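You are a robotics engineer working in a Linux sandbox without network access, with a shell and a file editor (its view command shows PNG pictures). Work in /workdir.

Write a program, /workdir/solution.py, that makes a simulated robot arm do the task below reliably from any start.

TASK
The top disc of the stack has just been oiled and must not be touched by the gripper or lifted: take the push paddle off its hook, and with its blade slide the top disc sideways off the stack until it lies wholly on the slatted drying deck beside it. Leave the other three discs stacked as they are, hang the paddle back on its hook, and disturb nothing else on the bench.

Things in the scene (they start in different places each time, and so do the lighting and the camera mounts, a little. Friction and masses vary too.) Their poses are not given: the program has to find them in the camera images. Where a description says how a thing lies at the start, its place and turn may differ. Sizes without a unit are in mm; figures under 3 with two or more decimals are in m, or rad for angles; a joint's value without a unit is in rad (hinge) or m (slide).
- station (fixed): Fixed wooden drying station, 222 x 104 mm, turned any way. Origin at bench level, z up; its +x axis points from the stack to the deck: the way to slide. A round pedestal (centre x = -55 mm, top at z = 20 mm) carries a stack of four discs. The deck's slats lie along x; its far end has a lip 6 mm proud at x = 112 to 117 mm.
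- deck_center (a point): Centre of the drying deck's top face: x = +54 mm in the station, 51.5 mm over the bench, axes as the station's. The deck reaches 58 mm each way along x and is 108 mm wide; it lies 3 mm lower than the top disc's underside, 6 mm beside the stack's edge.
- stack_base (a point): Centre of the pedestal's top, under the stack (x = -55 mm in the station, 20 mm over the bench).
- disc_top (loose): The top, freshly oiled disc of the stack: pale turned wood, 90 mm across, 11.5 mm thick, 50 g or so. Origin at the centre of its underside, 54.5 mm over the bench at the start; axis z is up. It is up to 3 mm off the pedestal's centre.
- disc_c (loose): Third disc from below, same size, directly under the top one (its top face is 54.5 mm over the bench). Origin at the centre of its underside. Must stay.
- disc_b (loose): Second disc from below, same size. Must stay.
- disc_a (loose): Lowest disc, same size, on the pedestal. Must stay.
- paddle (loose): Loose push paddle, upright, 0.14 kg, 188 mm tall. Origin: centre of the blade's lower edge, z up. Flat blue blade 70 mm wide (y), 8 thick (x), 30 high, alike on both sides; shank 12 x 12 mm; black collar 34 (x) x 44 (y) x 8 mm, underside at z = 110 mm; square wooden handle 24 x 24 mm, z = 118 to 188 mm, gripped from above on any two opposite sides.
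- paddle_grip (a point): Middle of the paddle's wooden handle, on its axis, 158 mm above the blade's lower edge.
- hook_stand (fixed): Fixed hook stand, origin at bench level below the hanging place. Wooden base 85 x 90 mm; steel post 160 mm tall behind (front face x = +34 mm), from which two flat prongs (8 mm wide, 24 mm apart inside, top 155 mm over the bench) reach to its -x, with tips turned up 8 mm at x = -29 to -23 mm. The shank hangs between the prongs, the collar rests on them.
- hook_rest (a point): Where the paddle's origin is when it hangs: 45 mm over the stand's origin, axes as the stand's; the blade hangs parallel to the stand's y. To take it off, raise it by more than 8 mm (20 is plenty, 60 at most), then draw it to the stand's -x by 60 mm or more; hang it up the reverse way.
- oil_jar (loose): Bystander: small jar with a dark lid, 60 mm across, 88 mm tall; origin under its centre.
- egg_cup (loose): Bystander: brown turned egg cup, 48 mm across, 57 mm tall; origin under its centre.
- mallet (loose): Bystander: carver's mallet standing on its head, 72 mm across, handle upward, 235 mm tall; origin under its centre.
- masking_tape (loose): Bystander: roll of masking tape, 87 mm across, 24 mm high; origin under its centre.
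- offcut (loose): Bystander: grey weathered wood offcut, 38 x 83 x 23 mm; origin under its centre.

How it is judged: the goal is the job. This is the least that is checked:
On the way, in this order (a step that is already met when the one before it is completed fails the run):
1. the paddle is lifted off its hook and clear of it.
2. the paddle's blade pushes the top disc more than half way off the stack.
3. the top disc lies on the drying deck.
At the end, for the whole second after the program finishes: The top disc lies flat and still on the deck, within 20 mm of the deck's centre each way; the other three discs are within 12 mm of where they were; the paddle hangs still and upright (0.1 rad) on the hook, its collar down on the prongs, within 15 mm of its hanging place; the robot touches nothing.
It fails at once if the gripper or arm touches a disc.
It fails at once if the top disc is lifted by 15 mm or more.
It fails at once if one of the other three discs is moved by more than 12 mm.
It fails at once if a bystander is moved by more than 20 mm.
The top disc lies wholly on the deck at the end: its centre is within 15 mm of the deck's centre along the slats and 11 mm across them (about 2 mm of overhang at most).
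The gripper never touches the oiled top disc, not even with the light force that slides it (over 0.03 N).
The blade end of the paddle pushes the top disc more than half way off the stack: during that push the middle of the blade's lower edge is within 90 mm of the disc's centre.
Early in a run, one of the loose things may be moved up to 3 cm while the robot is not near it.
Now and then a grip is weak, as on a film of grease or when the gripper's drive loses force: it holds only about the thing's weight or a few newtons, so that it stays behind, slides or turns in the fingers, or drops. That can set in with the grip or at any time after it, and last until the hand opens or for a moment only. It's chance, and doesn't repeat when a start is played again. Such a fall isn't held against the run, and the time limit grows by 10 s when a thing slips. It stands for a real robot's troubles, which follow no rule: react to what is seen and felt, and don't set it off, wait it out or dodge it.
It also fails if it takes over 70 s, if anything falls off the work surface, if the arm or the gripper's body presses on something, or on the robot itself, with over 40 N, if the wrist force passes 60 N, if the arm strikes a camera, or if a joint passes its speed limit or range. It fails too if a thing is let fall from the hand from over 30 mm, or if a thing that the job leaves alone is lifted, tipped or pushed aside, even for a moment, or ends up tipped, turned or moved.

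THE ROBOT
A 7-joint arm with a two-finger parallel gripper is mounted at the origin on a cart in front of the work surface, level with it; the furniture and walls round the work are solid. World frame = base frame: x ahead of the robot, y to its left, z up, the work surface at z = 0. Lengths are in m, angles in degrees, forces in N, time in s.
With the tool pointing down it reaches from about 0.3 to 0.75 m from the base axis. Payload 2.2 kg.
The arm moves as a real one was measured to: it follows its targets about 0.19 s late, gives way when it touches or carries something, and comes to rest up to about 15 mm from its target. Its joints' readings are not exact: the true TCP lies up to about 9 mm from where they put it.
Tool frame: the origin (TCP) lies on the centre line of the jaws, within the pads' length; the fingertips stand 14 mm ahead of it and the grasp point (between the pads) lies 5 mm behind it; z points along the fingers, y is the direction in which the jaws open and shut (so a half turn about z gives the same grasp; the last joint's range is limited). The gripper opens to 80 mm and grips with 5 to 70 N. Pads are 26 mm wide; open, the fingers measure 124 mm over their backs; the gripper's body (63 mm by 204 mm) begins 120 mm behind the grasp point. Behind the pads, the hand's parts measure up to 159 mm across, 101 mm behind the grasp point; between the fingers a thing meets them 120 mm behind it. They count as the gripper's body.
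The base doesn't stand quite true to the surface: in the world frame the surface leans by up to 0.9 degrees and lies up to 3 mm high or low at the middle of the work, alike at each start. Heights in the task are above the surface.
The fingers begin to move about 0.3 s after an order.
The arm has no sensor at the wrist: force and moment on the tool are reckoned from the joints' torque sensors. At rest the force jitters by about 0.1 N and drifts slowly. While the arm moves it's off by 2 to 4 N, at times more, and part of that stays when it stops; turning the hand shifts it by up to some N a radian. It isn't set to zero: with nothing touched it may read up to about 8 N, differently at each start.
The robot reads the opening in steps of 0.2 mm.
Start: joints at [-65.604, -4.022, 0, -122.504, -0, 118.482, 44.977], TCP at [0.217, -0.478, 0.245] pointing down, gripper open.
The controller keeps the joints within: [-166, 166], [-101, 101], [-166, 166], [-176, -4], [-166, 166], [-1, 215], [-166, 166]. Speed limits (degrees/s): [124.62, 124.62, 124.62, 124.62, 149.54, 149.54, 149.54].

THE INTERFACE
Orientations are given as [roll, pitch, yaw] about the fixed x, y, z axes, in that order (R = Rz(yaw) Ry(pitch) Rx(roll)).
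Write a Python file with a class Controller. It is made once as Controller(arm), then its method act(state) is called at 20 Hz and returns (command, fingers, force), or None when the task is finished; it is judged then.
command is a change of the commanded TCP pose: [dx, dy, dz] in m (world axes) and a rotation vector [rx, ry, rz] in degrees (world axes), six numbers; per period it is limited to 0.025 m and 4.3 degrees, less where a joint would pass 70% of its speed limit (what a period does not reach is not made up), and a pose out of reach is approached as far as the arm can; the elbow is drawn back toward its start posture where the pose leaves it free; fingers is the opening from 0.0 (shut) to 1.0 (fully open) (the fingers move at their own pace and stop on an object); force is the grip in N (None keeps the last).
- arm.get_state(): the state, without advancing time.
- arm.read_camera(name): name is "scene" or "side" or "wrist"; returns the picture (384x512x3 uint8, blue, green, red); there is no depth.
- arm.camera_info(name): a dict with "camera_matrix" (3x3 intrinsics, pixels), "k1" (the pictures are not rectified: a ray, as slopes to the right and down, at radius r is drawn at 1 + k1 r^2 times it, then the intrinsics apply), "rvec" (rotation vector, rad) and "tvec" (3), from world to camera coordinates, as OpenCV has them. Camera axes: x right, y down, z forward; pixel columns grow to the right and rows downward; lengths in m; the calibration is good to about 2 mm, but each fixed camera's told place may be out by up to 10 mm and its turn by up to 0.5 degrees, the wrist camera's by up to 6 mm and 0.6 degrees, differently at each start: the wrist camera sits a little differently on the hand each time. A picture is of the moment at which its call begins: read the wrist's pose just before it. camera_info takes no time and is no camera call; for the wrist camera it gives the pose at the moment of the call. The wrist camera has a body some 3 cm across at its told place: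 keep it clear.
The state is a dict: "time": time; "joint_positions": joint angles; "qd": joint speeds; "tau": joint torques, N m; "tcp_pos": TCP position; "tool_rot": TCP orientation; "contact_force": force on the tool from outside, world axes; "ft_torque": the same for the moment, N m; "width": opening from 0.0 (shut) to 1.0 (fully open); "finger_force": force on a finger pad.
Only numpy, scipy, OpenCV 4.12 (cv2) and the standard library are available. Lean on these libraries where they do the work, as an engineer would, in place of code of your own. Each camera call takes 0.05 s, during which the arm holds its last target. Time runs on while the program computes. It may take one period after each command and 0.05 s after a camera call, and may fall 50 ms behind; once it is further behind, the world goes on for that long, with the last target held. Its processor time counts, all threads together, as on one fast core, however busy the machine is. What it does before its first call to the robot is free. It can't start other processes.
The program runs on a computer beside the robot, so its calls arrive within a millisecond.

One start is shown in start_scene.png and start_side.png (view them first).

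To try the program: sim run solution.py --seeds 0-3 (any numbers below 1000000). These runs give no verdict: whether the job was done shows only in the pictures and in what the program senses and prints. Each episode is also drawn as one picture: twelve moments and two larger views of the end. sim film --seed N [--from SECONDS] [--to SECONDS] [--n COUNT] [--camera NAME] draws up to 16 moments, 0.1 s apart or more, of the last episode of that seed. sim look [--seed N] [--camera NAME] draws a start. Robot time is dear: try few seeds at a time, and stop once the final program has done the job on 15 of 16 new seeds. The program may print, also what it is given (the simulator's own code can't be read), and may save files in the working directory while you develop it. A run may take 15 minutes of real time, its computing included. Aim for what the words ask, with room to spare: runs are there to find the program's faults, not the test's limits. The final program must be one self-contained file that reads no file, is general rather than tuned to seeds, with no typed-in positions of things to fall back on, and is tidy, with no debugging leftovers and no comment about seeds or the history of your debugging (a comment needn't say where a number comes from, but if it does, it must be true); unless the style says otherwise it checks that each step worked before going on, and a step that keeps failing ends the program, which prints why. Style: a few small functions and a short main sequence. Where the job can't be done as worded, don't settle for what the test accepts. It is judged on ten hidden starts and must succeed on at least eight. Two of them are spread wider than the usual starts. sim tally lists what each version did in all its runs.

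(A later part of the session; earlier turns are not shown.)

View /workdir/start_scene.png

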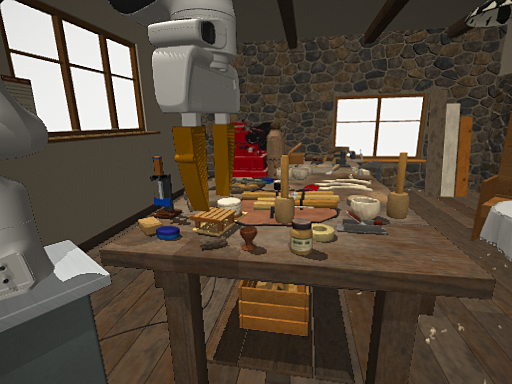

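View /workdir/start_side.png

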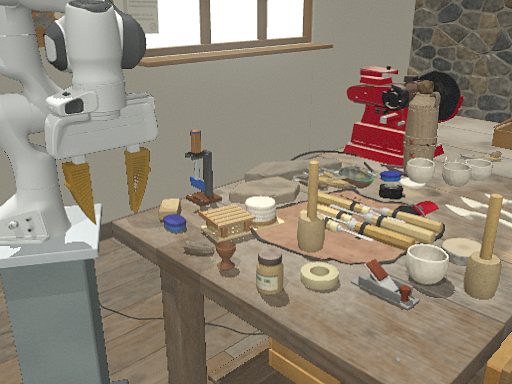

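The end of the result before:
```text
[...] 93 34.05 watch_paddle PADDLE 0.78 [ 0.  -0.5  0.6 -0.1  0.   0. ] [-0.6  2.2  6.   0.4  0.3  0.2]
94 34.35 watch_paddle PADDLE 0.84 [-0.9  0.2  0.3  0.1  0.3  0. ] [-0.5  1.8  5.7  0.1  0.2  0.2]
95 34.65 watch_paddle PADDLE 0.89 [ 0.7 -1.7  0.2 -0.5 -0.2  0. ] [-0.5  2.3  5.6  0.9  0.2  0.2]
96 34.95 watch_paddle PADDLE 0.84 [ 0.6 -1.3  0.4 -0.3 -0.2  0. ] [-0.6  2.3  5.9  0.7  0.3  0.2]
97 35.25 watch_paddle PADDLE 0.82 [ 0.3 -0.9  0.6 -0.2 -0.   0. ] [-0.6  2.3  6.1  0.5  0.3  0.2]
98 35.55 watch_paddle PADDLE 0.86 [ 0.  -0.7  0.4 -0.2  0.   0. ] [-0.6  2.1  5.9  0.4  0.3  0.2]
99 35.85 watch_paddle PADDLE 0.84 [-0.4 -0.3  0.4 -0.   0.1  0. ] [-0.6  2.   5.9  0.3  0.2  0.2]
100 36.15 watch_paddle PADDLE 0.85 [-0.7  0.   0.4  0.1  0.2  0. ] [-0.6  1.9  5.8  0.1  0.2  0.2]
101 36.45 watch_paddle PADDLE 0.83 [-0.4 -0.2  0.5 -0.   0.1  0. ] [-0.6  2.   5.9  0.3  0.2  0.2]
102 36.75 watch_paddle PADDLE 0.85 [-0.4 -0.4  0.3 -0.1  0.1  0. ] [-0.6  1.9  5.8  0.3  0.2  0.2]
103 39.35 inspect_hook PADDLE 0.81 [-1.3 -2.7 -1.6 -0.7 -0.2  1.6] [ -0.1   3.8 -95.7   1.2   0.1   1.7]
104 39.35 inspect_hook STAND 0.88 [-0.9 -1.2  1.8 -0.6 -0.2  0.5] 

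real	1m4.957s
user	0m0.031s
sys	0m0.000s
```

```bash
cd /workdir; python3 -c "
from dev.an import *
L=load(); ticks(L,8.5,11.5,2); ticks(L,16.5,26.5); ticks(L,34.5,38,2); sheet(L,[5,7,9,33,43,69,95,103],2,(60,330,100,460),3)"
```

View /workdir/m0.png

View /workdir/pics/film_12_1.png

```text
8.57 ['take_paddle:441', 'move:351'] [ 493.8 -417.5  186.3] [ 1.7 -1.9  0.3 -0.6 -0.6 -0.2] trim [ 2.9 -3.8  4.6] F [-0.5 -0.9 -0.2] 80.0 0.0
8.67 ['take_paddle:441', 'move:351'] [ 494.3 -417.9  187. ] [ 2.3 -2.3  1.1 -0.7 -0.7 -0.2] trim [ 2.2 -3.1  4.4] F [-0.8 -0.6 -0.2] 80.0 0.0
8.77 ['take_paddle:441', 'move:351'] [ 494.3 -417.9  187.3] [ 2.2 -2.3  1.3 -0.6 -0.6 -0.2] trim [ 1.6 -2.4  4. ] F [-0.3 -0.5 -0.3] 80.0 0.0
8.87 ['take_paddle:441', 'move:351'] [ 493.6 -417.3  187.3] [ 1.5 -1.7  1.3 -0.5 -0.5 -0.2] trim [ 1.1 -1.9  3.6] F [-0.8 -0.7  0.6] 80.0 0.0
8.97 ['take_paddle:441', 'move:351'] [ 492.7 -416.6  187.2] [ 0.6 -0.9  1.2 -0.4 -0.3 -0.2] trim [ 0.8 -1.5  3.2] F [-0.5 -1.  -0.2] 80.0 0.0
9.20 ['set_fingers:358', 'wait:326'] [ 491.4 -415.4  187.1] [-0.7  0.2  1.1 -0.1 -0.  -0.2] trim [ 0.8 -1.5  3.2] F [ 0.7 -2.1  0.4] 80.0 0.0
9.30 ['set_fingers:358', 'wait:326'] [ 491.2 -415.3  187.1] [-0.9  0.4  1.1 -0.1  0.  -0.2] trim [ 0.8 -1.5  3.2] F [ 0.6 -1.6  0.3] 80.0 0.0
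9.40 ['set_fingers:358', 'wait:326'] [ 491.1 -415.2  187.1] [-1.   0.4  1.1 -0.1  0.1 -0.2] trim [ 0.8 -1.5  3.2] F [ 0.5 -1.7  0.2] 80.0 0.0
9.50 ['take_paddle:443', 'set_fingers:361'] [ 491.1 -415.2  187.1] [-0.9  0.4  1.1 -0.   0.1 -0.2] trim [ 0.8 -1.5  3.2] F [ 0.6 -1.7  0.3] 77.9 0.0
9.60 ['take_paddle:443', 'set_fingers:361'] [ 491.2 -415.3  187.1] [-0.9  0.4  1.1 -0.   0.1 -0.2] trim [ 0.8 -1.5  3.2] F [ 0.7 -1.6  0.4] 69.2 0.0
9.70 ['take_paddle:443', 'set_fingers:361'] [ 491.2 -415.3  187.1] [-0.9  0.4  1.1 -0.   0.1 -0.2] trim [ 0.8 -1.5  3.2] F [ 0.5 -1.5  0.6] 59.5 0.0
9.80 ['take_paddle:443', 'set_fingers:361'] [ 491.2 -415.3  187.1] [-0.9  0.4  1.1 -0.   0.1 -0.2] trim [ 0.8 -1.5  3.2] F [ 0.4 -1.6  0.6] 49.6 0.0
9.90 ['take_paddle:443', 'set_fingers:361'] [ 491.2 -415.3  187.1] [-0.9  0.4  1.1 -0.   0.1 -0.2] trim [ 0.8 -1.5  3.2] F [ 1.  -1.1  0.8] 39.5 0.3
10.00 ['take_paddle:443', 'set_fingers:361'] [ 491.4 -415.3  187.3] [-0.7  0.3  1.3 -0.1  0.1 -0.2] trim [ 0.8 -1.5  3.2] F [ 0.8 -1.6  0.6] 29.6 0.3
10.10 ['take_paddle:443', 'set_fingers:361'] [ 493.2 -413.7  187.8] [ 1.2  1.9  1.8  0.  -0.  -0. ] trim [ 0.8 -1.5  3.2] F [ 1.8 -0.6 -0.9] 22.0 49.7
10.25 ['take_paddle:449', 'move:346'] [ 493.1 -413.8  187.5] [-0.1  1.8 -3.3  0.  -0.  -0.3] trim [ 0.5 -2.1  2.8] F [ 1.4 -1.7  0.8] 22.0 49.7
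10.40 ['take_paddle:449', 'move:346'] [ 492.9 -414.   187.5] [ -3.    1.2 -15.5   0.   -0.1  -1.1] trim [ 0.4 -2.6  3.2] F [ 2.  -1.4 -0.5] 22.0 49.7
10.50 ['take_paddle:449', 'move:346'] [ 492.8 -413.7  188.9] [ -4.9   1.2 -22.5   0.2  -0.1  -1.6] trim [ 0.6 -3.   4.5] F [ 1.9 -0.6 -1.9] 22.0 49.7
10.65 ['take_paddle:449', 'move:346'] [ 494.5 -414.7  199.1] [ -4.6   0.1 -18.1   0.3   0.1  -1.5] trim [ 1.1 -3.2  6.2] F [ 0.8 -0.6 -3.1] 22.0 49.7
10.75 ['take_paddle:449', 'move:351'] [ 497.  -415.9  207.1] [ -2.1  -1.1 -10.5   0.3  -0.   -1.1] trim [ 1.5 -3.1  7.9] F [ 1.2 -1.9 -2.9] 22.0 49.7
10.85 ['take_paddle:449', 'move:351'] [ 499.2 -416.3  213.6] [ 0.  -1.6 -4.   0.3 -0.1 -0.7] trim [ 1.6 -2.7  9.4] F [ 1.8 -0.2 -2.3] 22.0 49.7
11.00 ['take_paddle:449', 'move:351'] [ 500.6 -415.8  218.2] [ 1.5 -1.   0.6  0.3 -0.1 -0.2] trim [ 1.2 -2.3  9.3] F [ 1.5 -0.4 -3.3] 22.0 49.7
11.10 ['take_paddle:450', 'move:346'] [ 500.9 -415.5  218.9] [ 2.9  0.1  1.3  0.3 -0.1 -0. ] trim [ 0.7 -2.1  9. ] F [ 1.6  0.  -3.6] 22.0 49.7
11.25 ['take_paddle:450', 'move:346'] [ 501.  -415.5  218.9] [ 9.7  5.4  1.3  0.4 -0.1  0.1] trim [ 0.1 -1.9  8.6] F [ 1.5 -0.6 -3.8] 22.0 49.7
11.35 ['take_paddle:450', 'move:346'] [ 500.9 -415.6  218.9] [18.6 12.3  1.3  0.4 -0.1  0.2] trim [-1.  -2.1  8.2] F [ 2.2 -0.2 -4. ] 22.0 49.7
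11.45 ['take_paddle:450', 'move:346'] [ 498.9 -417.5  218.8] [28.1 19.3  1.2  0.4 -0.   0.3] trim [-2.6 -2.9  7.9] F [ 2.6  1.  -2.4] 22.0 49.7
16.50 ['push_disc:469', 'move:351'] [ 537.6 -145.4  208.6] [ 0.6  0.1 -8.8  0.5  0.2  1.9] trim [1.9 0.4 2.8] F [-4.7  3.9 -1.5] 22.0 49.7
16.55 ['push_disc:469', 'move:351'] [ 537.7 -145.3  208.9] [ 0.8  0.1 -8.4  0.4  0.1  1.7] trim [1.8 0.4 3.7] F [-4.9  4.3 -1.3] 22.0 49.7
16.65 ['push_disc:469', 'move:351'] [ 538.  -145.2  210.2] [ 1.1  0.3 -7.2  0.4  0.   1.3] trim [1.7 0.3 4.6] F [-5.   4.7 -1.4] 22.0 49.7
16.70 ['push_disc:469', 'move:351'] [ 538.2 -145.1  210.9] [ 1.3  0.3 -6.4  0.3 -0.   1.2] trim [1.5 0.3 5.5] F [-5.6  4.  -1.2] 22.0 49.7
16.75 ['push_disc:469', 'move:351'] [ 538.4 -145.   211.7] [ 1.5  0.4 -5.7  0.3 -0.1  1. ] trim [1.3 0.2 6.4] F [-5.5  4.3 -1.3] 22.0 49.7
16.80 ['push_disc:469', 'move:351'] [ 538.6 -145.   212.4] [ 1.7  0.5 -4.9  0.3 -0.2  0.8] trim [1.  0.1 7.1] F [-5.3  3.6 -1.7] 22.0 49.7
16.85 ['push_disc:469', 'move:351'] [ 538.7 -144.9  213.2] [ 1.8  0.5 -4.1  0.2 -0.3  0.6] trim [0.7 0.1 7.7] F [-5.   4.6 -1.8] 22.0 49.7
16.95 ['push_disc:469', 'move:351'] [ 539.1 -144.9  214.8] [ 2.2  0.5 -2.6  0.2 -0.4  0.3] trim [0.4 0.  8.1] F [-5.4  4.2 -2.5] 22.0 49.7
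17.00 ['push_disc:469', 'move:351'] [ 539.2 -144.9  215.5] [ 2.3  0.5 -1.9  0.1 -0.5  0.2] trim [ 0.1 -0.1  8.4] F [-5.4  4.  -2.3] 22.0 49.7
17.05 ['push_disc:476', 'touch_down:369'] [ 539.4 -145.   216. ] [ 2.4  0.4 -1.3  0.1 -0.5  0.1] trim [-0.3 -0.1  8.4] F [-4.9  4.  -1.8] 22.0 49.7
17.20 ['push_disc:476', 'touch_down:369'] [ 539.6 -145.1  217.2] [ 2.7  0.3  2.   0.  -0.6 -0.1] trim [-0.7 -0.2  8.4] F [-4.9  4.9 -2.2] 22.0 49.7
17.30 ['push_disc:476', 'touch_down:369'] [ 539.6 -145.2  217.4] [ 2.7  0.2  4.5  0.  -0.7 -0.2] trim [-1.1 -0.2  8.4] F [-5.2  4.9 -2. ] 22.0 49.7
17.35 ['push_disc:476', 'touch_down:369'] [ 539.6 -145.2  217.4] [ 2.7  0.2  5.6  0.  -0.7 -0.2] trim [-1.5 -0.2  8.4] F [-4.8  4.9 -2.4] 22.0 49.7
17.40 ['push_disc:476', 'touch_down:369'] [ 539.6 -145.2  217.4] [ 2.7  0.2  6.7  0.  -0.7 -0.2] trim [-1.9 -0.3  8.4] F [-4.8  4.8 -2.1] 22.0 49.7
17.45 ['push_disc:476', 'touch_down:369'] [ 539.5 -145.3  217.3] [ 2.6  0.1  7.7  0.  -0.6 -0.2] trim [-2.3 -0.3  8.4] F [-4.7  5.1 -1.8] 22.0 49.7
17.50 ['push_disc:476', 'touch_down:369'] [ 539.2 -145.3  217. ] [ 2.3  0.1  8.5  0.  -0.6 -0.2] trim [-2.6 -0.3  8.4] F [-4.3  4.6 -2. ] 22.0 49.7
17.60 ['push_disc:476', 'touch_down:369'] [ 538.1 -145.1  215.9] [ 1.2  0.3  9.5  0.1 -0.5 -0.2] trim [-2.8 -0.3  8.4] F [-3.7  5.  -1.1] 22.0 49.7
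17.65 ['push_disc:476', 'touch_down:369'] [ 537.5 -144.9  215.2] [ 0.6  0.5  9.9  0.1 -0.4 -0.2] trim [-2.9 -0.4  8.4] F [-4.2  4.5 -1.6] 22.0 49.7
17.70 ['push_disc:476', 'touch_down:369'] [ 536.9 -144.8  214.5] [ 0.   0.6 10.4  0.1 -0.3 -0.2] trim [-2.9 -0.5  8.4] F [-4.   5.2 -1.9] 22.0 49.7
17.75 ['push_disc:476', 'touch_down:369'] [ 536.3 -144.6  213.8] [-0.6  0.8 10.7  0.1 -0.2 -0.2] trim [-2.8 -0.6  8.4] F [-3.4  5.7 -1.3] 22.0 49.7
17.80 ['push_disc:476', 'touch_down:369'] [ 535.5 -144.4  213. ] [-1.4  1.  11.   0.1 -0.1 -0.2] trim [-2.7 -0.7  8.4] F [-4.   6.  -0.2] 22.0 49.7
17.90 ['push_disc:476', 'touch_down:369'] [ 534.1 -144.   211.2] [-2.8  1.4 11.5  0.2  0.1 -0.2] trim [-2.3 -0.9  8.4] F [-3.1  5.6 -0.4] 22.0 49.7
17.95 ['push_disc:476', 'touch_down:369'] [ 533.6 -143.8  210.4] [-3.3  1.6 11.8  0.2  0.2 -0.2] trim [-2.  -1.1  8.4] F [-3.7  5.5 -0.6] 22.0 49.7
18.00 ['push_disc:476', 'touch_down:369'] [ 533.2 -143.7  209.7] [-3.7  1.8 12.2  0.2  0.3 -0.2] trim [-1.6 -1.3  8.4] F [-3.9  5.3 -0.4] 22.0 49.7
18.05 ['push_disc:476', 'touch_down:369'] [ 532.8 -143.5  208.9] [-4.1  1.9 12.5  0.3  0.4 -0.2] trim [-1.2 -1.4  8.4] F [-3.8  5.2 -0.7] 22.0 49.7
18.10 ['push_disc:476', 'touch_down:369'] [ 532.5 -143.4  207.9] [-4.4  2.  12.6  0.3  0.4 -0.2] trim [-0.8 -1.6  8.4] F [-3.5  4.9 -0.7] 22.0 49.7
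18.20 ['push_disc:476', 'touch_down:369'] [ 532.6 -143.4  205.8] [-4.3  2.  12.6  0.3  0.5 -0.2] trim [-0.4 -1.8  8.4] F [-3.3  3.5  0.2] 22.0 49.7
18.25 ['push_disc:476', 'touch_down:369'] [ 532.8 -143.5  204.7] [-4.1  1.9 12.6  0.3  0.5 -0.2] trim [-0.  -2.   8.4] F [-3.3  3.5  0.1] 22.0 49.7
18.30 ['push_disc:476', 'touch_down:369'] [ 533.  -143.6  203.7] [-3.9  1.8 12.7  0.3  0.5 -0.2] trim [ 0.4 -2.2  8.4] F [-3.2  3.3 -0. ] 22.0 49.7
18.35 ['push_disc:476', 'touch_down:369'] [ 533.4 -143.7  202.6] [-3.5  1.7 12.8  0.3  0.4 -0.1] trim [ 0.7 -2.3  8.4] F [-3.9  3.6  0.5] 22.0 49.7
18.40 ['push_disc:476', 'touch_down:369'] [ 533.9 -143.9  201.4] [-3.   1.5 12.7  0.2  0.4 -0.1] trim [ 1.  -2.5  8.4] F [-4.1  3.7  0.4] 22.0 49.7
18.50 ['push_disc:476', 'touch_down:369'] [ 534.6 -144.3  198.9] [-2.3  1.1 12.4  0.1  0.3 -0.1] trim [ 1.2 -2.6  8.4] F [-5.   3.9 -0.2] 22.0 49.7
18.55 ['push_disc:476', 'touch_down:369'] [ 534.8 -144.4  197.7] [-2.1  1.  12.3  0.1  0.2 -0.1] trim [ 1.5 -2.7  8.4] F [-4.6  3.8 -0.5] 22.0 49.7
18.60 ['push_disc:476', 'touch_down:369'] [ 535.  -144.5  196.7] [-1.9  0.9 12.4  0.1  0.2 -0.1] trim [ 1.7 -2.8  8.4] F [-4.4  3.9 -0.8] 22.0 49.7
18.65 ['push_disc:476', 'touch_down:369'] [ 535.3 -144.6  195.7] [-1.6  0.8 12.5  0.1  0.1 -0. ] trim [ 1.8 -2.9  8.4] F [-3.8  3.8 -0.4] 22.0 49.7
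18.70 ['push_disc:476', 'touch_down:369'] [ 535.6 -144.7  194.6] [-1.3  0.7 12.4  0.   0.1 -0. ] trim [ 2.  -2.9  8.4] F [-3.6  4.2 -0.4] 22.0 49.7
18.80 ['push_disc:480', 'move:346'] [ 536.  -144.9  192.6] [-1.1  0.4 -1.7  0.   0.  -0. ] trim [ 2.1 -3.   8.4] F [-3.7  4.1  3.2] 22.0 49.7
18.85 ['push_disc:480', 'move:346'] [ 536.3 -144.9  192.7] [-1.1  0.2 -5.  -0.  -0.  -0. ] trim [ 2.2 -3.1  8.4] F [-4.1  3.7  1.6] 22.0 49.7
18.90 ['push_disc:480', 'move:346'] [ 536.3 -144.9  192.7] [ -1.6  -0.2 -10.9  -0.   -0.   -0. ] trim [ 2.3 -3.2  8.4] F [-3.9  3.4  1. ] 22.0 49.7
18.95 ['push_disc:480', 'move:346'] [ 536.5 -144.9  192.9] [ -2.1  -0.8 -18.1  -0.1  -0.1  -0.1] trim [ 2.3 -3.2  8.3] F [-3.4  2.8 -1.9] 22.0 49.7
19.00 ['push_disc:480', 'move:346'] [ 537.  -145.   193.6] [ -2.3  -1.4 -25.   -0.1  -0.1  -0.1] trim [ 2.3 -3.3  8.2] F [-3.6  2.9 -2.3] 22.0 49.7
19.10 ['push_disc:480', 'move:346'] [ 540.  -145.5  197.9] [ -0.2  -2.5 -29.6  -0.2  -0.5  -0.1] trim [ 2.  -3.2  9. ] F [-3.6  3.1 -3.5] 22.0 49.7
19.15 ['push_disc:480', 'move:346'] [ 541.6 -145.6  201.5] [  1.3  -2.7 -27.6  -0.3  -0.7  -0.1] trim [ 1.8 -3.   9.9] F [-4.5  3.2 -3.1] 22.0 49.7
19.20 ['push_disc:481', 'move:346'] [ 542.6 -145.5  205.8] [  0.1  -3.2 -23.3  -0.3  -0.8  -0.1] trim [ 1.5 -2.9 10.7] F [-3.6  3.6 -2.8] 22.0 49.7
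19.25 ['push_disc:481', 'move:346'] [ 543.3 -145.3  211.1] [ -1.9  -3.8 -18.   -0.3  -0.8  -0. ] trim [ 1.4 -2.8 11.6] F [-3.2  3.8 -3. ] 22.0 49.7
19.30 ['push_disc:481', 'move:346'] [ 544.  -145.   217.1] [ -5.   -4.5 -12.   -0.3  -0.8   0. ] trim [ 1.1 -2.6 12.4] F [-2.8  4.1 -4.1] 22.0 49.7
19.40 ['push_disc:481', 'move:346'] [ 545.8 -144.1  227.6] [-15.1  -7.   -1.5  -0.4  -0.9   0.2] trim [ 0.6 -2.4 12.7] F [-2.1  3.  -3. ] 22.0 49.7
19.45 ['push_disc:481', 'move:346'] [ 546.9 -143.5  231.1] [-22.5  -8.7   2.   -0.4  -0.9   0.2] trim [ 0.3 -2.1 12.4] F [-3.7  2.4 -2.5] 22.0 49.7
19.50 ['push_disc:481', 'move:346'] [ 547.9 -142.7  233.6] [-31.3 -10.7   4.5  -0.4  -0.9   0.3] trim [ 0.5 -1.7 11.7] F [-4.4  2.2 -2.4] 22.0 49.7
19.55 ['push_disc:481', 'move:346'] [ 549.7 -141.4  235.6] [-40.6 -12.5   6.5  -0.4  -0.9   0.3] trim [ 1.2 -1.4 11.3] F [-4.7  2.3 -3. ] 22.0 49.7
19.60 ['push_disc:481', 'move:346'] [ 553.  -139.4  237.5] [-49.5 -12.7   9.2   0.4  -0.6   0.3] trim [ 1.8 -1.3 10.6] F [-5.7  2.8 -1.9] 22.0 49.7
19.70 ['push_disc:481', 'move:346'] [ 564.9 -133.6  240.2] [-61.2 -13.5  11.8   0.5  -0.5   0.3] trim [ 2.5 -1.2 10.1] F [-7.   2.7 -1.1] 22.0 49.7
19.75 ['push_disc:481', 'move:346'] [ 572.3 -130.5  240.4] [-64.5 -13.4  12.1   0.6  -0.5   0.3] trim [ 3.3 -1.1  9.6] F [-5.7  2.6 -2.6] 22.0 49.7
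19.80 ['push_disc:481', 'move:346'] [ 580.1 -128.   240. ] [-66.2 -13.6  11.7   0.5  -0.5   0.3] trim [ 4.1 -1.1  9.2] F [-5.4  2.8 -2.4] 22.0 49.7
19.85 ['push_disc:481', 'move:346'] [ 589.3 -125.4  239.6] [-65.  -13.2  11.3   0.3  -0.5   0.2] trim [ 4.9 -1.   8.9] F [-5.1  2.1 -3.1] 22.0 49.7
19.90 ['push_disc:481', 'move:346'] [ 600.  -122.2  239.3] [-60.6 -11.7  11.    0.2  -0.4   0.2] trim [ 5.8 -0.9  8.6] F [-4.4  3.6 -1.8] 22.0 49.7
20.00 ['push_disc:481', 'move:346'] [ 622.8 -115.   238.1] [-46.   -6.9   9.8   0.1  -0.3   0.2] trim [ 6.6 -0.9  8.2] F [-3.1  4.6 -2.3] 22.0 49.7
20.05 ['push_disc:481', 'move:346'] [ 632.7 -111.9  236.6] [-38.7  -4.5   8.3   0.1  -0.2   0.2] trim [ 7.4 -0.9  7.9] F [-4.7  3.6 -2.6] 22.0 49.7
20.10 ['push_disc:481', 'move:346'] [ 640.9 -109.6  234.8] [-32.   -2.6   6.5   0.1  -0.1   0.2] trim [ 8.3 -0.9  7.6] F [-4.5  4.8 -3.1] 22.0 49.7
20.15 ['push_disc:482', 'move:346'] [ 648.3 -107.8  233.2] [-24.7  -0.8   5.7   0.1   0.1   0.2] trim [ 9.2 -0.9  7.4] F [-3.9  4.7 -2.5] 22.0 49.7
20.20 ['push_disc:482', 'move:346'] [ 655.1 -106.4  231.9] [-17.9  -0.    5.3  -0.5   0.1   0.2] trim [10.  -1.   7.2] F [-4.4  4.6 -0.9] 22.0 49.7
20.30 ['push_disc:482', 'move:346'] [ 665.7 -104.8  229.7] [-7.3  1.6  7.7 -0.4  0.3  0.1] trim [10.9 -1.3  7. ] F [-3.9  4.1 -3.4] 22.0 49.7
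20.35 ['push_disc:482', 'move:346'] [ 669.1 -104.6  228.6] [-3.8  1.8 10.1 -0.4  0.3  0.1] trim [11.5 -1.7  6.9] F [-4.1  5.2 -3.4] 22.0 49.7
20.40 ['push_disc:482', 'move:346'] [ 671.5 -104.8  227.6] [-1.4  1.6 13.  -0.3  0.4  0.1] trim [11.7 -1.9  6.7] F [-3.8  5.4 -2.9] 22.0 49.7
20.45 ['push_disc:482', 'move:346'] [ 673.4 -105.3  226.4] [ 0.4  1.  15.8 -0.3  0.4  0. ] trim [11.6 -2.   6. ] F [-3.1  4.3 -2.5] 22.0 49.7
20.50 ['push_disc:482', 'move:346'] [ 674.4 -105.9  224.6] [ 1.5  0.4 17.5 -0.3  0.5 -0. ] trim [11.4 -2.1  5.6] F [-3.2  3.8 -1.7] 22.0 49.7
20.60 ['push_disc:482', 'move:346'] [ 674.  -106.9  219.2] [ 1.1 -0.5 16.9 -0.2  0.9 -0.1] trim [11.2 -2.   5. ] F [-3.2  2.9 -0.2] 22.0 49.7
20.65 ['push_disc:482', 'move:346'] [ 673.5 -107.2  216.2] [ 0.5 -0.9 15.2 -0.2  1.1 -0.1] trim [11.1 -1.9  4.1] F [-2.4  2.1  0.1] 22.0 49.7
20.70 ['push_disc:482', 'move:346'] [ 673.1 -107.5  213.4] [ 0.2 -1.2 13.2 -0.1  1.3 -0.2] trim [11.1 -1.7  3.2] F [-3.9  2.6  1.1] 22.0 49.7
20.75 ['push_disc:482', 'move:346'] [ 673.5 -107.9  210.7] [ 0.6 -1.5 10.6 -0.1  1.4 -0.2] trim [11.1 -1.6  2.4] F [-4.7  2.6  0.8] 22.0 49.7
20.80 ['push_disc:482', 'move:351'] [ 674.4 -108.2  208. ] [ 1.5 -1.9  7.9 -0.1  1.3 -0.2] trim [10.8 -1.3  1.5] F [-3.8  2.3  0.5] 22.0 49.7
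20.90 ['push_disc:482', 'move:351'] [ 676.1 -108.8  202.8] [ 3.2 -2.5  2.7 -0.1  1.1 -0.2] trim [10.4 -0.9  1.1] F [-3.6  2.9 -2.4] 22.0 49.7
20.95 ['push_disc:482', 'move:351'] [ 676.5 -109.   200.8] [ 3.6 -2.7  0.7 -0.2  1.  -0.2] trim [ 9.8 -0.5  1. ] F [-3.9  4.  -1.6] 22.0 49.7
21.00 ['push_disc:482', 'move:351'] [ 676.8 -109.1  199.3] [ 3.9 -2.8 -0.8 -0.2  0.9 -0.2] trim [ 9.2 -0.1  1.2] F [-3.3  4.  -1.2] 22.0 49.7
21.05 ['push_disc:482', 'move:351'] [ 677.2 -109.2  198.2] [ 4.3 -2.8 -1.9 -0.2  0.8 -0.2] trim [8.6 0.3 1.4] F [-3.7  3.4 -1. ] 22.0 49.7
21.10 ['push_disc:482', 'move:351'] [ 677.7 -109.1  197.3] [ 4.8 -2.8 -2.8 -0.2  0.6 -0.2] trim [7.9 0.7 1.8] F [-3.3  2.8 -1.1] 22.0 49.7
21.20 ['push_disc:482', 'move:351'] [ 678.7 -108.9  195.6] [ 5.7 -2.6 -4.5 -0.3  0.4 -0.2] trim [7.2 1.  2.4] F [-2.1  3.  -2. ] 22.0 49.7
21.25 ['push_disc:482', 'move:351'] [ 678.9 -108.7  195. ] [ 6.  -2.4 -5.1 -0.3  0.3 -0.2] trim [6.6 1.3 2.9] F [-2.8  3.1 -1.9] 22.0 49.7
< truncated lines 105-120 >
...00.7] [-1.  -0.2  0.6 -0.2 -0.  -0.4] trim [1.6 4.7 7.1] F [-2.9  3.4 -2.4] 22.0 49.7
22.25 ['push_disc:482', 'move:351'] [ 671.9 -106.4  200.6] [-1.1 -0.   0.5 -0.2 -0.  -0.4] trim [1.8 4.7 7. ] F [-2.7  3.5 -2.2] 22.0 49.7
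22.30 ['push_disc:483', 'move:346'] [ 671.8 -106.3  200.5] [-0.6  0.2  0.4 -0.1  0.  -0.4] trim [2.  4.7 6.9] F [-2.7  3.5 -1.9] 22.0 49.7
22.40 ['push_disc:483', 'move:346'] [ 671.7 -106.1  200.4] [ 0.5  0.7  0.3 -0.1  0.  -0.5] trim [2.1 4.6 6.9] F [-2.9  3.6 -1.9] 22.0 49.7
22.45 ['push_disc:483', 'move:346'] [ 671.8 -106.   200.4] [ 1.1  1.   0.3 -0.1  0.  -0.5] trim [2.3 4.6 6.9] F [-2.9  3.5 -2. ] 22.0 49.7
22.50 ['push_disc:483', 'move:346'] [ 671.7 -106.   200.3] [ 1.7  1.1  0.3 -0.   0.  -0.5] trim [2.4 4.5 6.8] F [-2.8  3.6 -1.7] 22.0 49.7
22.55 ['push_disc:483', 'move:346'] [ 671.6 -106.1  200.2] [ 2.3  1.3  0.2 -0.   0.  -0.5] trim [2.4 4.4 6.8] F [-2.8  3.7 -1.7] 22.0 49.7
22.60 ['push_disc:483', 'move:346'] [ 671.3 -106.2  200. ] [ 2.8  1.4  0.  -0.   0.  -0.4] trim [2.4 4.3 6.8] F [-3.2  4.4 -1.4] 22.0 49.7
22.70 ['push_disc:483', 'move:346'] [ 670.6 -106.7  199.7] [ 3.8  1.3 -0.3 -0.   0.1 -0.3] trim [2.3 4.2 6.9] F [-2.9  4.6 -1.6] 22.0 49.7
22.75 ['push_disc:483', 'move:346'] [ 670.2 -107.   199.5] [ 4.4  1.3 -0.4  0.   0.1 -0.3] trim [2.1 4.2 6.9] F [-2.4  4.7 -1.6] 22.0 49.7
22.80 ['push_disc:483', 'move:346'] [ 669.8 -107.3  199.5] [ 5.1  1.3 -0.5  0.   0.1 -0.3] trim [2.  4.1 7. ] F [-2.3  4.9 -1.2] 22.0 49.7
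22.85 ['push_disc:483', 'move:346'] [ 669.2 -107.6  199.4] [ 5.7  1.4 -0.6  0.   0.1 -0.2] trim [1.6 4.1 7.1] F [-2.   4.6 -1.3] 22.0 49.7
22.90 ['push_disc:483', 'move:346'] [ 668.5 -108.   199.3] [ 6.3  1.4 -0.6  0.   0.1 -0.1] trim [1.3 4.1 7.2] F [-1.7  5.2 -0.8] 22.0 49.7
23.00 ['push_disc:483', 'move:346'] [ 666.5 -108.7  199.3] [ 7.3  1.5 -0.6 -0.   0.1 -0.1] trim [1.1 4.1 7.3] F [-3.2  5.5 -0.7] 22.0 49.7
23.05 ['push_disc:483', 'move:346'] [ 665.4 -109.1  199.4] [ 7.8  1.6 -0.4 -0.   0.1 -0. ] trim [0.8 4.1 7.4] F [-3.3  6.5 -0.7] 22.0 49.7
23.10 ['push_disc:483', 'move:346'] [ 664.3 -109.4  199.6] [ 8.6  1.8 -0.3 -0.   0.1 -0. ] trim [0.5 4.1 7.4] F [-2.8  6.5 -0.3] 22.0 49.7
23.15 ['push_disc:483', 'move:346'] [ 663.1 -109.7  199.6] [ 9.2  2.  -0.1 -0.   0.1  0. ] trim [-0.1  4.   7.5] F [-2.8  5.9 -0.8] 22.0 49.7
23.20 ['push_disc:483', 'move:346'] [ 661.5 -110.1  199.7] [ 9.7  2.2 -0.1 -0.   0.   0. ] trim [-0.5  4.   7.5] F [-1.9  6.4 -0.9] 22.0 49.7
23.30 ['push_disc:483', 'move:346'] [ 658.1 -111.   199.8] [10.6  2.5  0.1 -0.   0.   0.1] trim [-0.8  4.   7.5] F [-1.8  5.3 -0.7] 22.0 49.7
23.35 ['push_disc:483', 'move:346'] [ 656.3 -111.4  199.9] [11.2  2.7  0.3 -0.1  0.   0.1] trim [-1.2  3.9  7.5] F [-2.2  4.8 -1.2] 22.0 49.7
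23.40 ['push_disc:483', 'move:346'] [ 654.6 -111.8  200. ] [11.9  3.   0.4 -0.1  0.   0.1] trim [-1.6  3.8  7.5] F [-1.8  4.5 -1.9] 22.0 49.7
23.45 ['push_disc:483', 'move:346'] [ 652.6 -112.2  200. ] [12.5  3.3  0.4 -0.1 -0.   0.1] trim [-2.4  3.7  7.4] F [-1.3  5.6 -1.5] 22.0 49.7
23.50 ['push_disc:483', 'move:346'] [ 650.3 -112.8  199.9] [12.8  3.4  0.4 -0.1 -0.   0.1] trim [-2.8  3.6  7.4] F [-2.2  5.9 -1.1] 22.0 49.7
23.60 ['push_disc:483', 'move:346'] [ 645.  -114.2  199.9] [12.9  3.6  0.5 -0.1  0.   0.1] trim [-3.1  3.5  7.3] F [-2.1  5.6 -2.1] 22.0 49.7
23.65 ['push_disc:483', 'move:346'] [ 642.3 -114.9  199.9] [13.1  3.7  0.5 -0.1  0.   0.1] trim [-3.4  3.4  7.3] F [-1.9  5.2 -1.8] 22.0 49.7
23.70 ['push_disc:483', 'move:346'] [ 639.7 -115.5  199.9] [13.5  3.9  0.6 -0.1  0.1  0.1] trim [-3.8  3.3  7.2] F [-0.6  5.1 -2.2] 22.0 49.7
23.75 ['push_disc:483', 'move:346'] [ 637.  -116.1  199.9] [13.7  4.1  0.6 -0.1  0.1  0.1] trim [-4.5  3.   7.1] F [-1.7  4.8 -2.1] 22.0 49.7
23.80 ['push_disc:483', 'move:346'] [ 634.  -116.9  199.7] [13.6  4.1  0.5 -0.1  0.1  0.1] trim [-4.8  2.9  7.1] F [-1.4  4.2 -2.4] 22.0 49.7
23.90 ['push_disc:483', 'move:346'] [ 627.3 -118.8  199.5] [13.   3.9  0.4 -0.1  0.1  0.1] trim [-5.   2.8  7.1] F [-1.7  4.4 -2.9] 22.0 49.7
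23.95 ['push_disc:483', 'move:346'] [ 624.  -119.8  199.5] [12.8  3.8  0.5 -0.1  0.1  0. ] trim [-5.1  2.7  7. ] F [-1.5  5.2 -3. ] 22.0 49.7
24.00 ['push_disc:483', 'move:346'] [ 621.1 -120.7  199.6] [12.8  3.7  0.6 -0.1  0.1  0. ] trim [-5.2  2.7  7. ] F [-1.8  5.5 -2.4] 22.0 49.7
24.05 ['push_disc:483', 'move:346'] [ 617.9 -121.6  199.5] [12.7  3.6  0.5 -0.1  0.1  0. ] trim [-5.7  2.5  6.9] F [-2.9  3.9 -3.4] 22.0 49.7
24.10 ['push_disc:483', 'move:346'] [ 614.5 -122.7  199.4] [12.3  3.4  0.5 -0.   0.1  0. ] trim [-5.8  2.5  6.9] F [-3.5  3.2 -2.9] 22.0 49.7
24.20 ['push_disc:483', 'move:346'] [ 607.4 -124.9  199.1] [10.9  2.8  0.3 -0.   0.1  0. ] trim [-5.6  2.6  6.9] F [-2.9  5.  -1.7] 22.0 49.7
24.25 ['push_disc:483', 'move:346'] [ 604.1 -125.9  199.1] [10.4  2.6  0.3 -0.   0.2 -0. ] trim [-5.5  2.7  6.8] F [-3.4  4.9 -0.9] 22.0 49.7
24.30 ['push_disc:483', 'move:346'] [ 601.2 -126.7  199.1] [10.2  2.5  0.4  0.   0.2 -0. ] trim [-5.3  2.7  6.8] F [-3.1  4.9 -1.5] 22.0 49.7
24.35 ['push_disc:483', 'move:346'] [ 598.2 -127.5  199.1] [ 9.8  2.5  0.4  0.   0.1 -0. ] trim [-5.6  2.7  6.8] F [-3.   4.3 -1.5] 22.0 49.7
24.40 ['push_disc:483', 'move:346'] [ 595.  -128.3  198.9] [ 9.2  2.4  0.3  0.   0.1 -0. ] trim [-5.3  2.8  6.7] F [-3.1  5.9 -2.9] 22.0 49.7
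24.50 ['push_disc:483', 'move:346'] [ 588.7 -129.9  198.7] [7.7 2.2 0.2 0.  0.1 0. ] trim [-5.   2.9  6.8] F [-2.5  5.5 -2.8] 22.0 49.7
24.55 ['push_disc:483', 'move:346'] [ 585.9 -130.5  198.7] [ 7.2  2.2  0.2  0.   0.1 -0. ] trim [-4.6  3.   6.7] F [-1.9  4.6 -2.9] 22.0 49.7
24.60 ['push_disc:483', 'move:346'] [ 583.4 -131.   198.8] [6.9 2.3 0.3 0.  0.1 0. ] trim [-4.3  3.   6.7] F [-1.4  4.7 -2.5] 22.0 49.7
24.65 ['push_disc:483', 'move:346'] [ 581.  -131.6  198.8] [6.5 2.3 0.3 0.  0.1 0. ] trim [-4.3  2.9  6.7] F [-1.1  5.1 -2.2] 22.0 49.7
24.70 ['push_disc:483', 'move:346'] [ 578.4 -132.1  198.7] [5.9 2.3 0.3 0.  0.1 0. ] trim [-3.9  2.9  6.7] F [-2.   5.9 -1.6] 22.0 49.7
24.80 ['push_disc:483', 'move:346'] [ 573.6 -133.3  198.6] [4.5 2.  0.2 0.  0.1 0. ] trim [-3.5  2.9  6.6] F [-2.9  5.  -1.6] 22.0 49.7
24.85 ['push_disc:483', 'move:346'] [ 571.5 -133.8  198.6] [3.9 2.  0.3 0.  0.  0. ] trim [-3.   2.9  6.6] F [-2.3  3.7 -1.5] 22.0 49.7
24.90 ['push_disc:483', 'move:346'] [ 569.8 -134.3  198.6] [3.6 1.9 0.4 0.  0.  0. ] trim [-2.6  2.9  6.6] F [-1.6  4.1 -1.5] 22.0 49.7
24.95 ['push_disc:483', 'move:346'] [ 568.  -134.7  198.6] [3.3 1.9 0.4 0.  0.  0. ] trim [-2.4  2.8  6.5] F [-1.3  4.9 -2.4] 22.0 49.7
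25.00 ['push_disc:483', 'move:346'] [ 566.3 -135.1  198.6] [ 2.8  1.8  0.4  0.  -0.   0. ] trim [-2.   2.8  6.5] F [-1.5  4.7 -2. ] 22.0 49.7
25.10 ['push_disc:483', 'move:346'] [ 563.3 -136.   198.6] [ 1.8  1.5  0.4  0.  -0.   0. ] trim [-1.6  2.8  6.5] F [-1.   5.  -2.2] 22.0 49.7
25.15 ['push_disc:483', 'move:346'] [ 562.  -136.4  198.6] [ 1.5  1.4  0.4  0.  -0.   0. ] trim [-1.1  2.7  6.4] F [-1.4  4.8 -1.6] 22.0 49.7
25.20 ['push_disc:483', 'move:346'] [ 560.9 -136.7  198.6] [ 1.2  1.3  0.4  0.  -0.   0. ] trim [-0.7  2.7  6.4] F [-1.5  5.3 -0.7] 22.0 49.7
25.25 ['push_disc:483', 'move:346'] [ 559.9 -137.   198.5] [ 1.   1.2  0.4  0.  -0.   0. ] trim [-0.5  2.6  6.3] F [-1.6  5.9 -0.8] 22.0 49.7
25.30 ['push_disc:483', 'move:346'] [ 559.  -137.3  198.5] [ 0.8  1.1  0.3  0.  -0.   0. ] trim [-0.1  2.6  6.3] F [-1.3  5.6 -0.9] 22.0 49.7
25.40 ['push_disc:483', 'move:346'] [ 557.4 -137.9  198.4] [ 0.5  0.9  0.3  0.  -0.   0. ] trim [0.2 2.6 6.2] F [-2.   5.3 -1.4] 22.0 49.7
25.45 ['push_disc:483', 'move:346'] [ 556.7 -138.1  198.4] [ 0.4  0.9  0.3  0.  -0.   0. ] trim [0.5 2.6 6.2] F [-1.7  5.3 -1.4] 22.0 49.7
25.50 ['push_disc:483', 'move:346'] [ 556.2 -138.3  198.4] [ 0.5  0.8  0.3  0.  -0.   0. ] trim [0.8 2.5 6.2] F [-1.8  5.5 -1.7] 22.0 49.7
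25.55 ['push_disc:483', 'move:346'] [ 555.8 -138.4  198.3] [ 0.5  0.8  0.2  0.  -0.   0. ] trim [1.  2.5 6.1] F [-1.6  5.2 -2.1] 22.0 49.7
25.60 ['push_disc:483', 'move:346'] [ 555.3 -138.6  198.3] [ 0.2  0.7  0.2  0.  -0.   0. ] trim [1.2 2.5 6.1] F [-1.6  5.6 -1.5] 22.0 49.7
25.70 ['push_disc:483', 'move:351'] [ 554.5 -138.9  198.2] [-0.7  0.3  0.1  0.  -0.   0. ] trim [1.4 2.4 6.1] F [-0.9  5.9 -1.8] 22.0 49.7
25.75 ['push_disc:483', 'move:351'] [ 554.1 -139.1  198.1] [-1.   0.2  0.   0.  -0.   0. ] trim [1.6 2.4 6.1] F [-0.9  5.5 -1.7] 22.0 49.7
25.80 ['push_disc:483', 'move:351'] [ 553.9 -139.2  198.1] [-1.2  0.1  0.   0.  -0.   0. ] trim [1.8 2.4 6.1] F [-1.1  5.7 -1.6] 22.0 49.7
25.85 ['push_disc:483', 'move:351'] [ 553.8 -139.3  198.1] [-1.4 -0.  -0.   0.  -0.   0. ] trim [2.  2.4 6.1] F [-1.   5.9 -1.8] 22.0 49.7
25.90 ['push_disc:483', 'move:351'] [ 553.8 -139.3  198.1] [-1.4 -0.  -0.   0.  -0.   0. ] trim [2.2 2.4 6.1] F [-1.3  5.9 -1.6] 22.0 49.7
26.00 ['push_disc:483', 'move:351'] [ 553.8 -139.3  198.1] [-1.4 -0.  -0.   0.  -0.   0. ] trim [2.4 2.4 6.1] F [-1.1  5.9 -1.7] 22.0 49.7
26.05 ['push_disc:484', 'move:346'] [ 553.8 -139.3  198.1] [-1.7 -0.1 -0.2  0.  -0.   0. ] trim [2.6 2.4 6.1] F [-1.1  5.8 -1.7] 22.0 49.7
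26.10 ['push_disc:484', 'move:346'] [ 553.8 -139.3  198.1] [-2.3 -0.3 -0.7  0.  -0.   0. ] trim [2.8 2.4 6.1] F [-1.2  5.7 -1.8] 22.0 49.7
26.15 ['push_disc:484', 'move:346'] [ 553.8 -139.3  198.1] [-3.3 -0.6 -1.5  0.  -0.   0. ] trim [3.  2.4 6.1] F [-1.2  5.8 -1.9] 22.0 49.7
26.20 ['push_disc:484', 'move:346'] [ 553.8 -139.3  198.1] [-4.6 -0.9 -2.5  0.  -0.   0. ] trim [3.2 2.4 6.1] F [-1.3  5.9 -1.8] 22.0 49.7
26.30 ['push_disc:484', 'move:346'] [ 553.8 -139.3  198.1] [-6.6 -1.5 -4.1  0.  -0.   0. ] trim [3.5 2.5 6.2] F [-1.2  5.8 -1.8] 22.0 49.7
26.35 ['push_disc:484', 'move:346'] [ 553.8 -139.3  198.1] [-7.  -1.6 -4.4  0.  -0.   0. ] trim [4.  2.6 6.4] F [-1.1  5.7 -1.8] 22.0 49.7
26.40 ['push_disc:484', 'move:346'] [ 553.8 -139.3  198.1] [-7.2 -1.7 -4.5  0.  -0.   0. ] trim [4.7 2.7 6.8] F [-1.2  5.8 -2.1] 22.0 49.7
26.45 ['push_disc:485', 'move:346'] [ 553.9 -139.4  198.3] [-7.  -1.7 -6.1  0.  -0.   0. ] trim [5.5 2.9 7.3] F [-1.8  5.4 -2. ] 22.0 49.7
26.50 ['push_disc:485', 'move:346'] [ 554.3 -139.5  198.7] [-6.6 -1.8 -9.1 -0.  -0.1  0. ] trim [6.2 3.1 7.7] F [-2.1  5.6 -2.9] 22.0 49.7
34.50 ['hang_paddle:496', 'move:346'] [ 503.9 -410.8  212.9] [ 3.7  2.5  7.8 -0.4 -0.2 -0.1] trim [ 8.  -5.3  4. ] F [ 0.6 -1.5 -0.3] 22.0 49.7
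34.60 ['hang_paddle:496', 'move:351'] [ 502.9 -411.5  208.9] [ 2.7  1.8  3.8 -0.2  0.  -0.2] trim [ 7.1 -5.9  3. ] F [ 0.6 -0.9  0.5] 22.0 49.7
34.75 ['hang_paddle:496', 'move:351'] [ 500.7 -412.7  203.7] [ 0.5  0.6 -1.4  0.1  0.4 -0.4] trim [ 6.8 -6.2  3. ] F [ 0.7 -1.4 -1.9] 22.0 49.7
34.85 ['hang_paddle:496', 'move:351'] [ 499.8 -413.5  202.3] [-0.4 -0.2 -2.8  0.1  0.5 -0.5] trim [ 6.8 -6.2  3.8] F [ 2.  -0.9 -1.7] 22.0 49.7
34.95 ['hang_paddle:496', 'move:351'] [ 499.4 -414.1  202.3] [-0.8 -0.8 -2.9  0.1  0.5 -0.6] trim [ 7.1 -6.   4.7] F [ 1.9 -1.3 -1.6] 22.0 49.7
35.10 ['hang_paddle:496', 'move:351'] [ 499.7 -414.7  203. ] [-0.5 -1.4 -2.1  0.1  0.4 -0.6] trim [ 7.2 -5.6  5.4] F [ 1.2 -0.4 -1.3] 22.0 49.7
35.20 ['hang_paddle:496', 'move:351'] [ 500.  -414.9  203.4] [-0.2 -1.6 -1.7  0.1  0.4 -0.6] trim [ 7.3 -5.1  5.9] F [ 1.  -0.2 -1.2] 22.0 49.7
35.35 ['hang_paddle:496', 'move:351'] [ 500.4 -414.7  203.6] [ 0.2 -1.4 -1.5  0.1  0.3 -0.6] trim [ 7.3 -4.7  6.4] F [ 0.6 -0.7 -1.5] 22.0 49.7
35.45 ['hang_paddle:497', 'touch_down:369'] [ 500.7 -414.4  203.6] [ 0.5 -1.  -0.4  0.1  0.3 -0.5] trim [ 7.2 -4.4  6.4] F [-0.1 -1.  -1.5] 22.0 49.7
35.55 ['hang_paddle:497', 'touch_down:369'] [ 501.  -414.1  203.6] [ 0.8 -0.8  1.8  0.1  0.3 -0.5] trim [ 7.  -4.1  6.4] F [-0.2 -1.  -1.6] 22.0 49.7
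35.70 ['hang_paddle:497', 'touch_down:369'] [ 501.2 -413.8  203.6] [ 1.  -0.5  5.1  0.1  0.3 -0.5] trim [ 6.7 -4.   6.4] F [-0.  -1.  -1.5] 22.0 49.7
35.80 ['hang_paddle:497', 'touch_down:369'] [ 501.4 -414.   203.6] [ 1.2 -0.7  7.3  0.1  0.2 -0.5] trim [ 6.3 -3.8  6.4] F [-0.5 -0.8 -1.1] 22.0 49.7
35.95 ['hang_paddle:497', 'touch_down:369'] [ 501.9 -414.4  202.6] [ 1.7 -1.1  9.6  0.   0.1 -0.3] trim [ 5.8 -3.5  6.4] F [-0.1 -0.8 -0.4] 22.0 49.7
36.05 ['hang_paddle:497', 'touch_down:369'] [ 501.6 -414.4  201. ] [ 1.4 -1.1 10.2  0.   0.  -0.2] trim [ 5.4 -3.1  6.4] F [-0.1 -1.   0.4] 22.0 49.7
36.15 ['hang_paddle:497', 'touch_down:369'] [ 501.2 -414.2  198.8] [ 1.  -0.9 10.2 -0.  -0.  -0.2] trim [ 5.1 -2.9  6.4] F [-0.4 -1.3 -0.8] 22.0 49.7
36.30 ['hang_paddle:497', 'touch_down:369'] [ 500.5 -413.5  195.1] [ 0.3 -0.2  9.8  0.  -0.  -0.1] trim [ 5.  -2.8  6.4] F [-0.8 -0.3 -0.3] 22.0 49.7
36.40 ['hang_paddle:497', 'touch_down:369'] [ 500.2 -413.2  193.2] [-0.   0.1 10.1  0.  -0.  -0. ] trim [ 5.  -2.8  6.4] F [ 0.1 -1.  -0.2] 22.0 49.7
36.55 ['hang_paddle:497', 'touch_down:369'] [ 499.9 -412.9  189.8] [-0.3  0.4 10.   0.  -0.   0. ] trim [ 5.  -2.9  6.4] F [ 0.7 -1.3 -2.1] 22.0 49.7
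36.65 ['hang_paddle:497', 'touch_down:369'] [ 499.8 -412.8  187.7] [-0.4  0.5 10.1  0.  -0.   0. ] trim [ 5.2 -3.   6.4] F [ 0.9 -1.6 -1.7] 22.0 49.7
36.75 ['hang_paddle:497', 'touch_down:369'] [ 500.2 -413.1  187.5] [ 0.   0.2 12.1 -0.1 -0.1  0.1] trim [ 5.2 -3.1  6.4] F [ 0.5 -1.4  1.1] 22.0 49.8
36.90 ['hang_paddle:497', 'touch_down:369'] [ 500.6 -413.4  187.4] [ 0.4 -0.1 15.3 -0.1 -0.2  0.1] trim [ 5.1 -3.1  6.4] F [-0.3 -1.4  2.6] 22.0 49.8
37.00 ['set_fingers:358', 'wait:326'] [ 500.8 -413.7  187.3] [ 0.6 -0.3 -0.  -0.2 -0.2  0.1] trim [ 5.1 -3.1  6.4] F [-0.5 -1.2  4.5] 22.0 49.8
37.10 ['set_fingers:358', 'wait:326'] [ 501.  -413.8  187.5] [ 0.8 -0.5  0.1 -0.2 -0.2  0.1] trim [ 5.1 -3.1  6.4] F [ 0.4 -1.8  0.7] 22.0 49.8
37.20 ['set_fingers:358', 'wait:326'] [ 501.  -413.8  187.5] [ 0.8 -0.5  0.1 -0.2 -0.3  0.1] trim [ 5.1 -3.1  6.4] F [ 0.6 -1.9  0. ] 22.0 49.8
37.30 ['set_fingers:358', 'wait:326'] [ 500.9 -413.8  187.5] [ 0.7 -0.5  0.1 -0.2 -0.3  0.1] trim [ 5.1 -3.1  6.4] F [ 0.7 -2.  -0.1] 24.3 1.0
37.40 ['set_fingers:358', 'wait:326'] [ 501.1 -414.   187.8] [ 0.9 -0.7  0.4 -0.2 -0.3  0.1] trim [ 5.1 -3.1  6.4] F [ 0.9 -1.7 -0.5] 32.8 0.0
37.50 ['hang_paddle:499', 'set_fingers:361'] [ 501.4 -414.3  188.2] [ 1.2 -1.   0.9 -0.2 -0.3  0.1] trim [ 5.1 -3.1  6.4] F [ 0.9 -1.4 -0.3] 42.4 0.0
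37.60 ['hang_paddle:499', 'set_fingers:361'] [ 501.6 -414.5  188.5] [ 1.4 -1.2  1.2 -0.3 -0.4  0.1] trim [ 5.1 -3.1  6.4] F [ 0.5 -1.5 -0.6] 52.3 0.0
37.70 ['hang_paddle:499', 'set_fingers:361'] [ 501.8 -414.6  188.8] [ 1.6 -1.3  1.5 -0.3 -0.4  0.1] trim [ 5.1 -3.1  6.4] F [ 0.7 -1.4 -0.9] 62.2 0.0
37.80 ['hang_paddle:499', 'set_fingers:361'] [ 502.  -414.8  189.1] [ 1.8 -1.5  1.7 -0.3 -0.4  0.1] trim [ 5.1 -3.1  6.4] F [ 0.7 -1.3 -0.9] 72.3 0.0
37.90 ['hang_paddle:499', 'set_fingers:361'] [ 502.1 -414.8  189.4] [ 1.9 -1.5  2.1 -0.3 -0.4  0.1] trim [ 5.1 -3.1  6.4] F [ 0.6 -0.8 -1.2] 78.8 0.0
38.00 ['hang_paddle:500', 'move:346'] [ 501.9 -414.6  189.8] [ 1.7 -1.3 -0.  -0.3 -0.4  0.1] trim [ 4.9 -2.9  6. ] F [ 1.  -1.1 -1.2] 80.0 0.0
```

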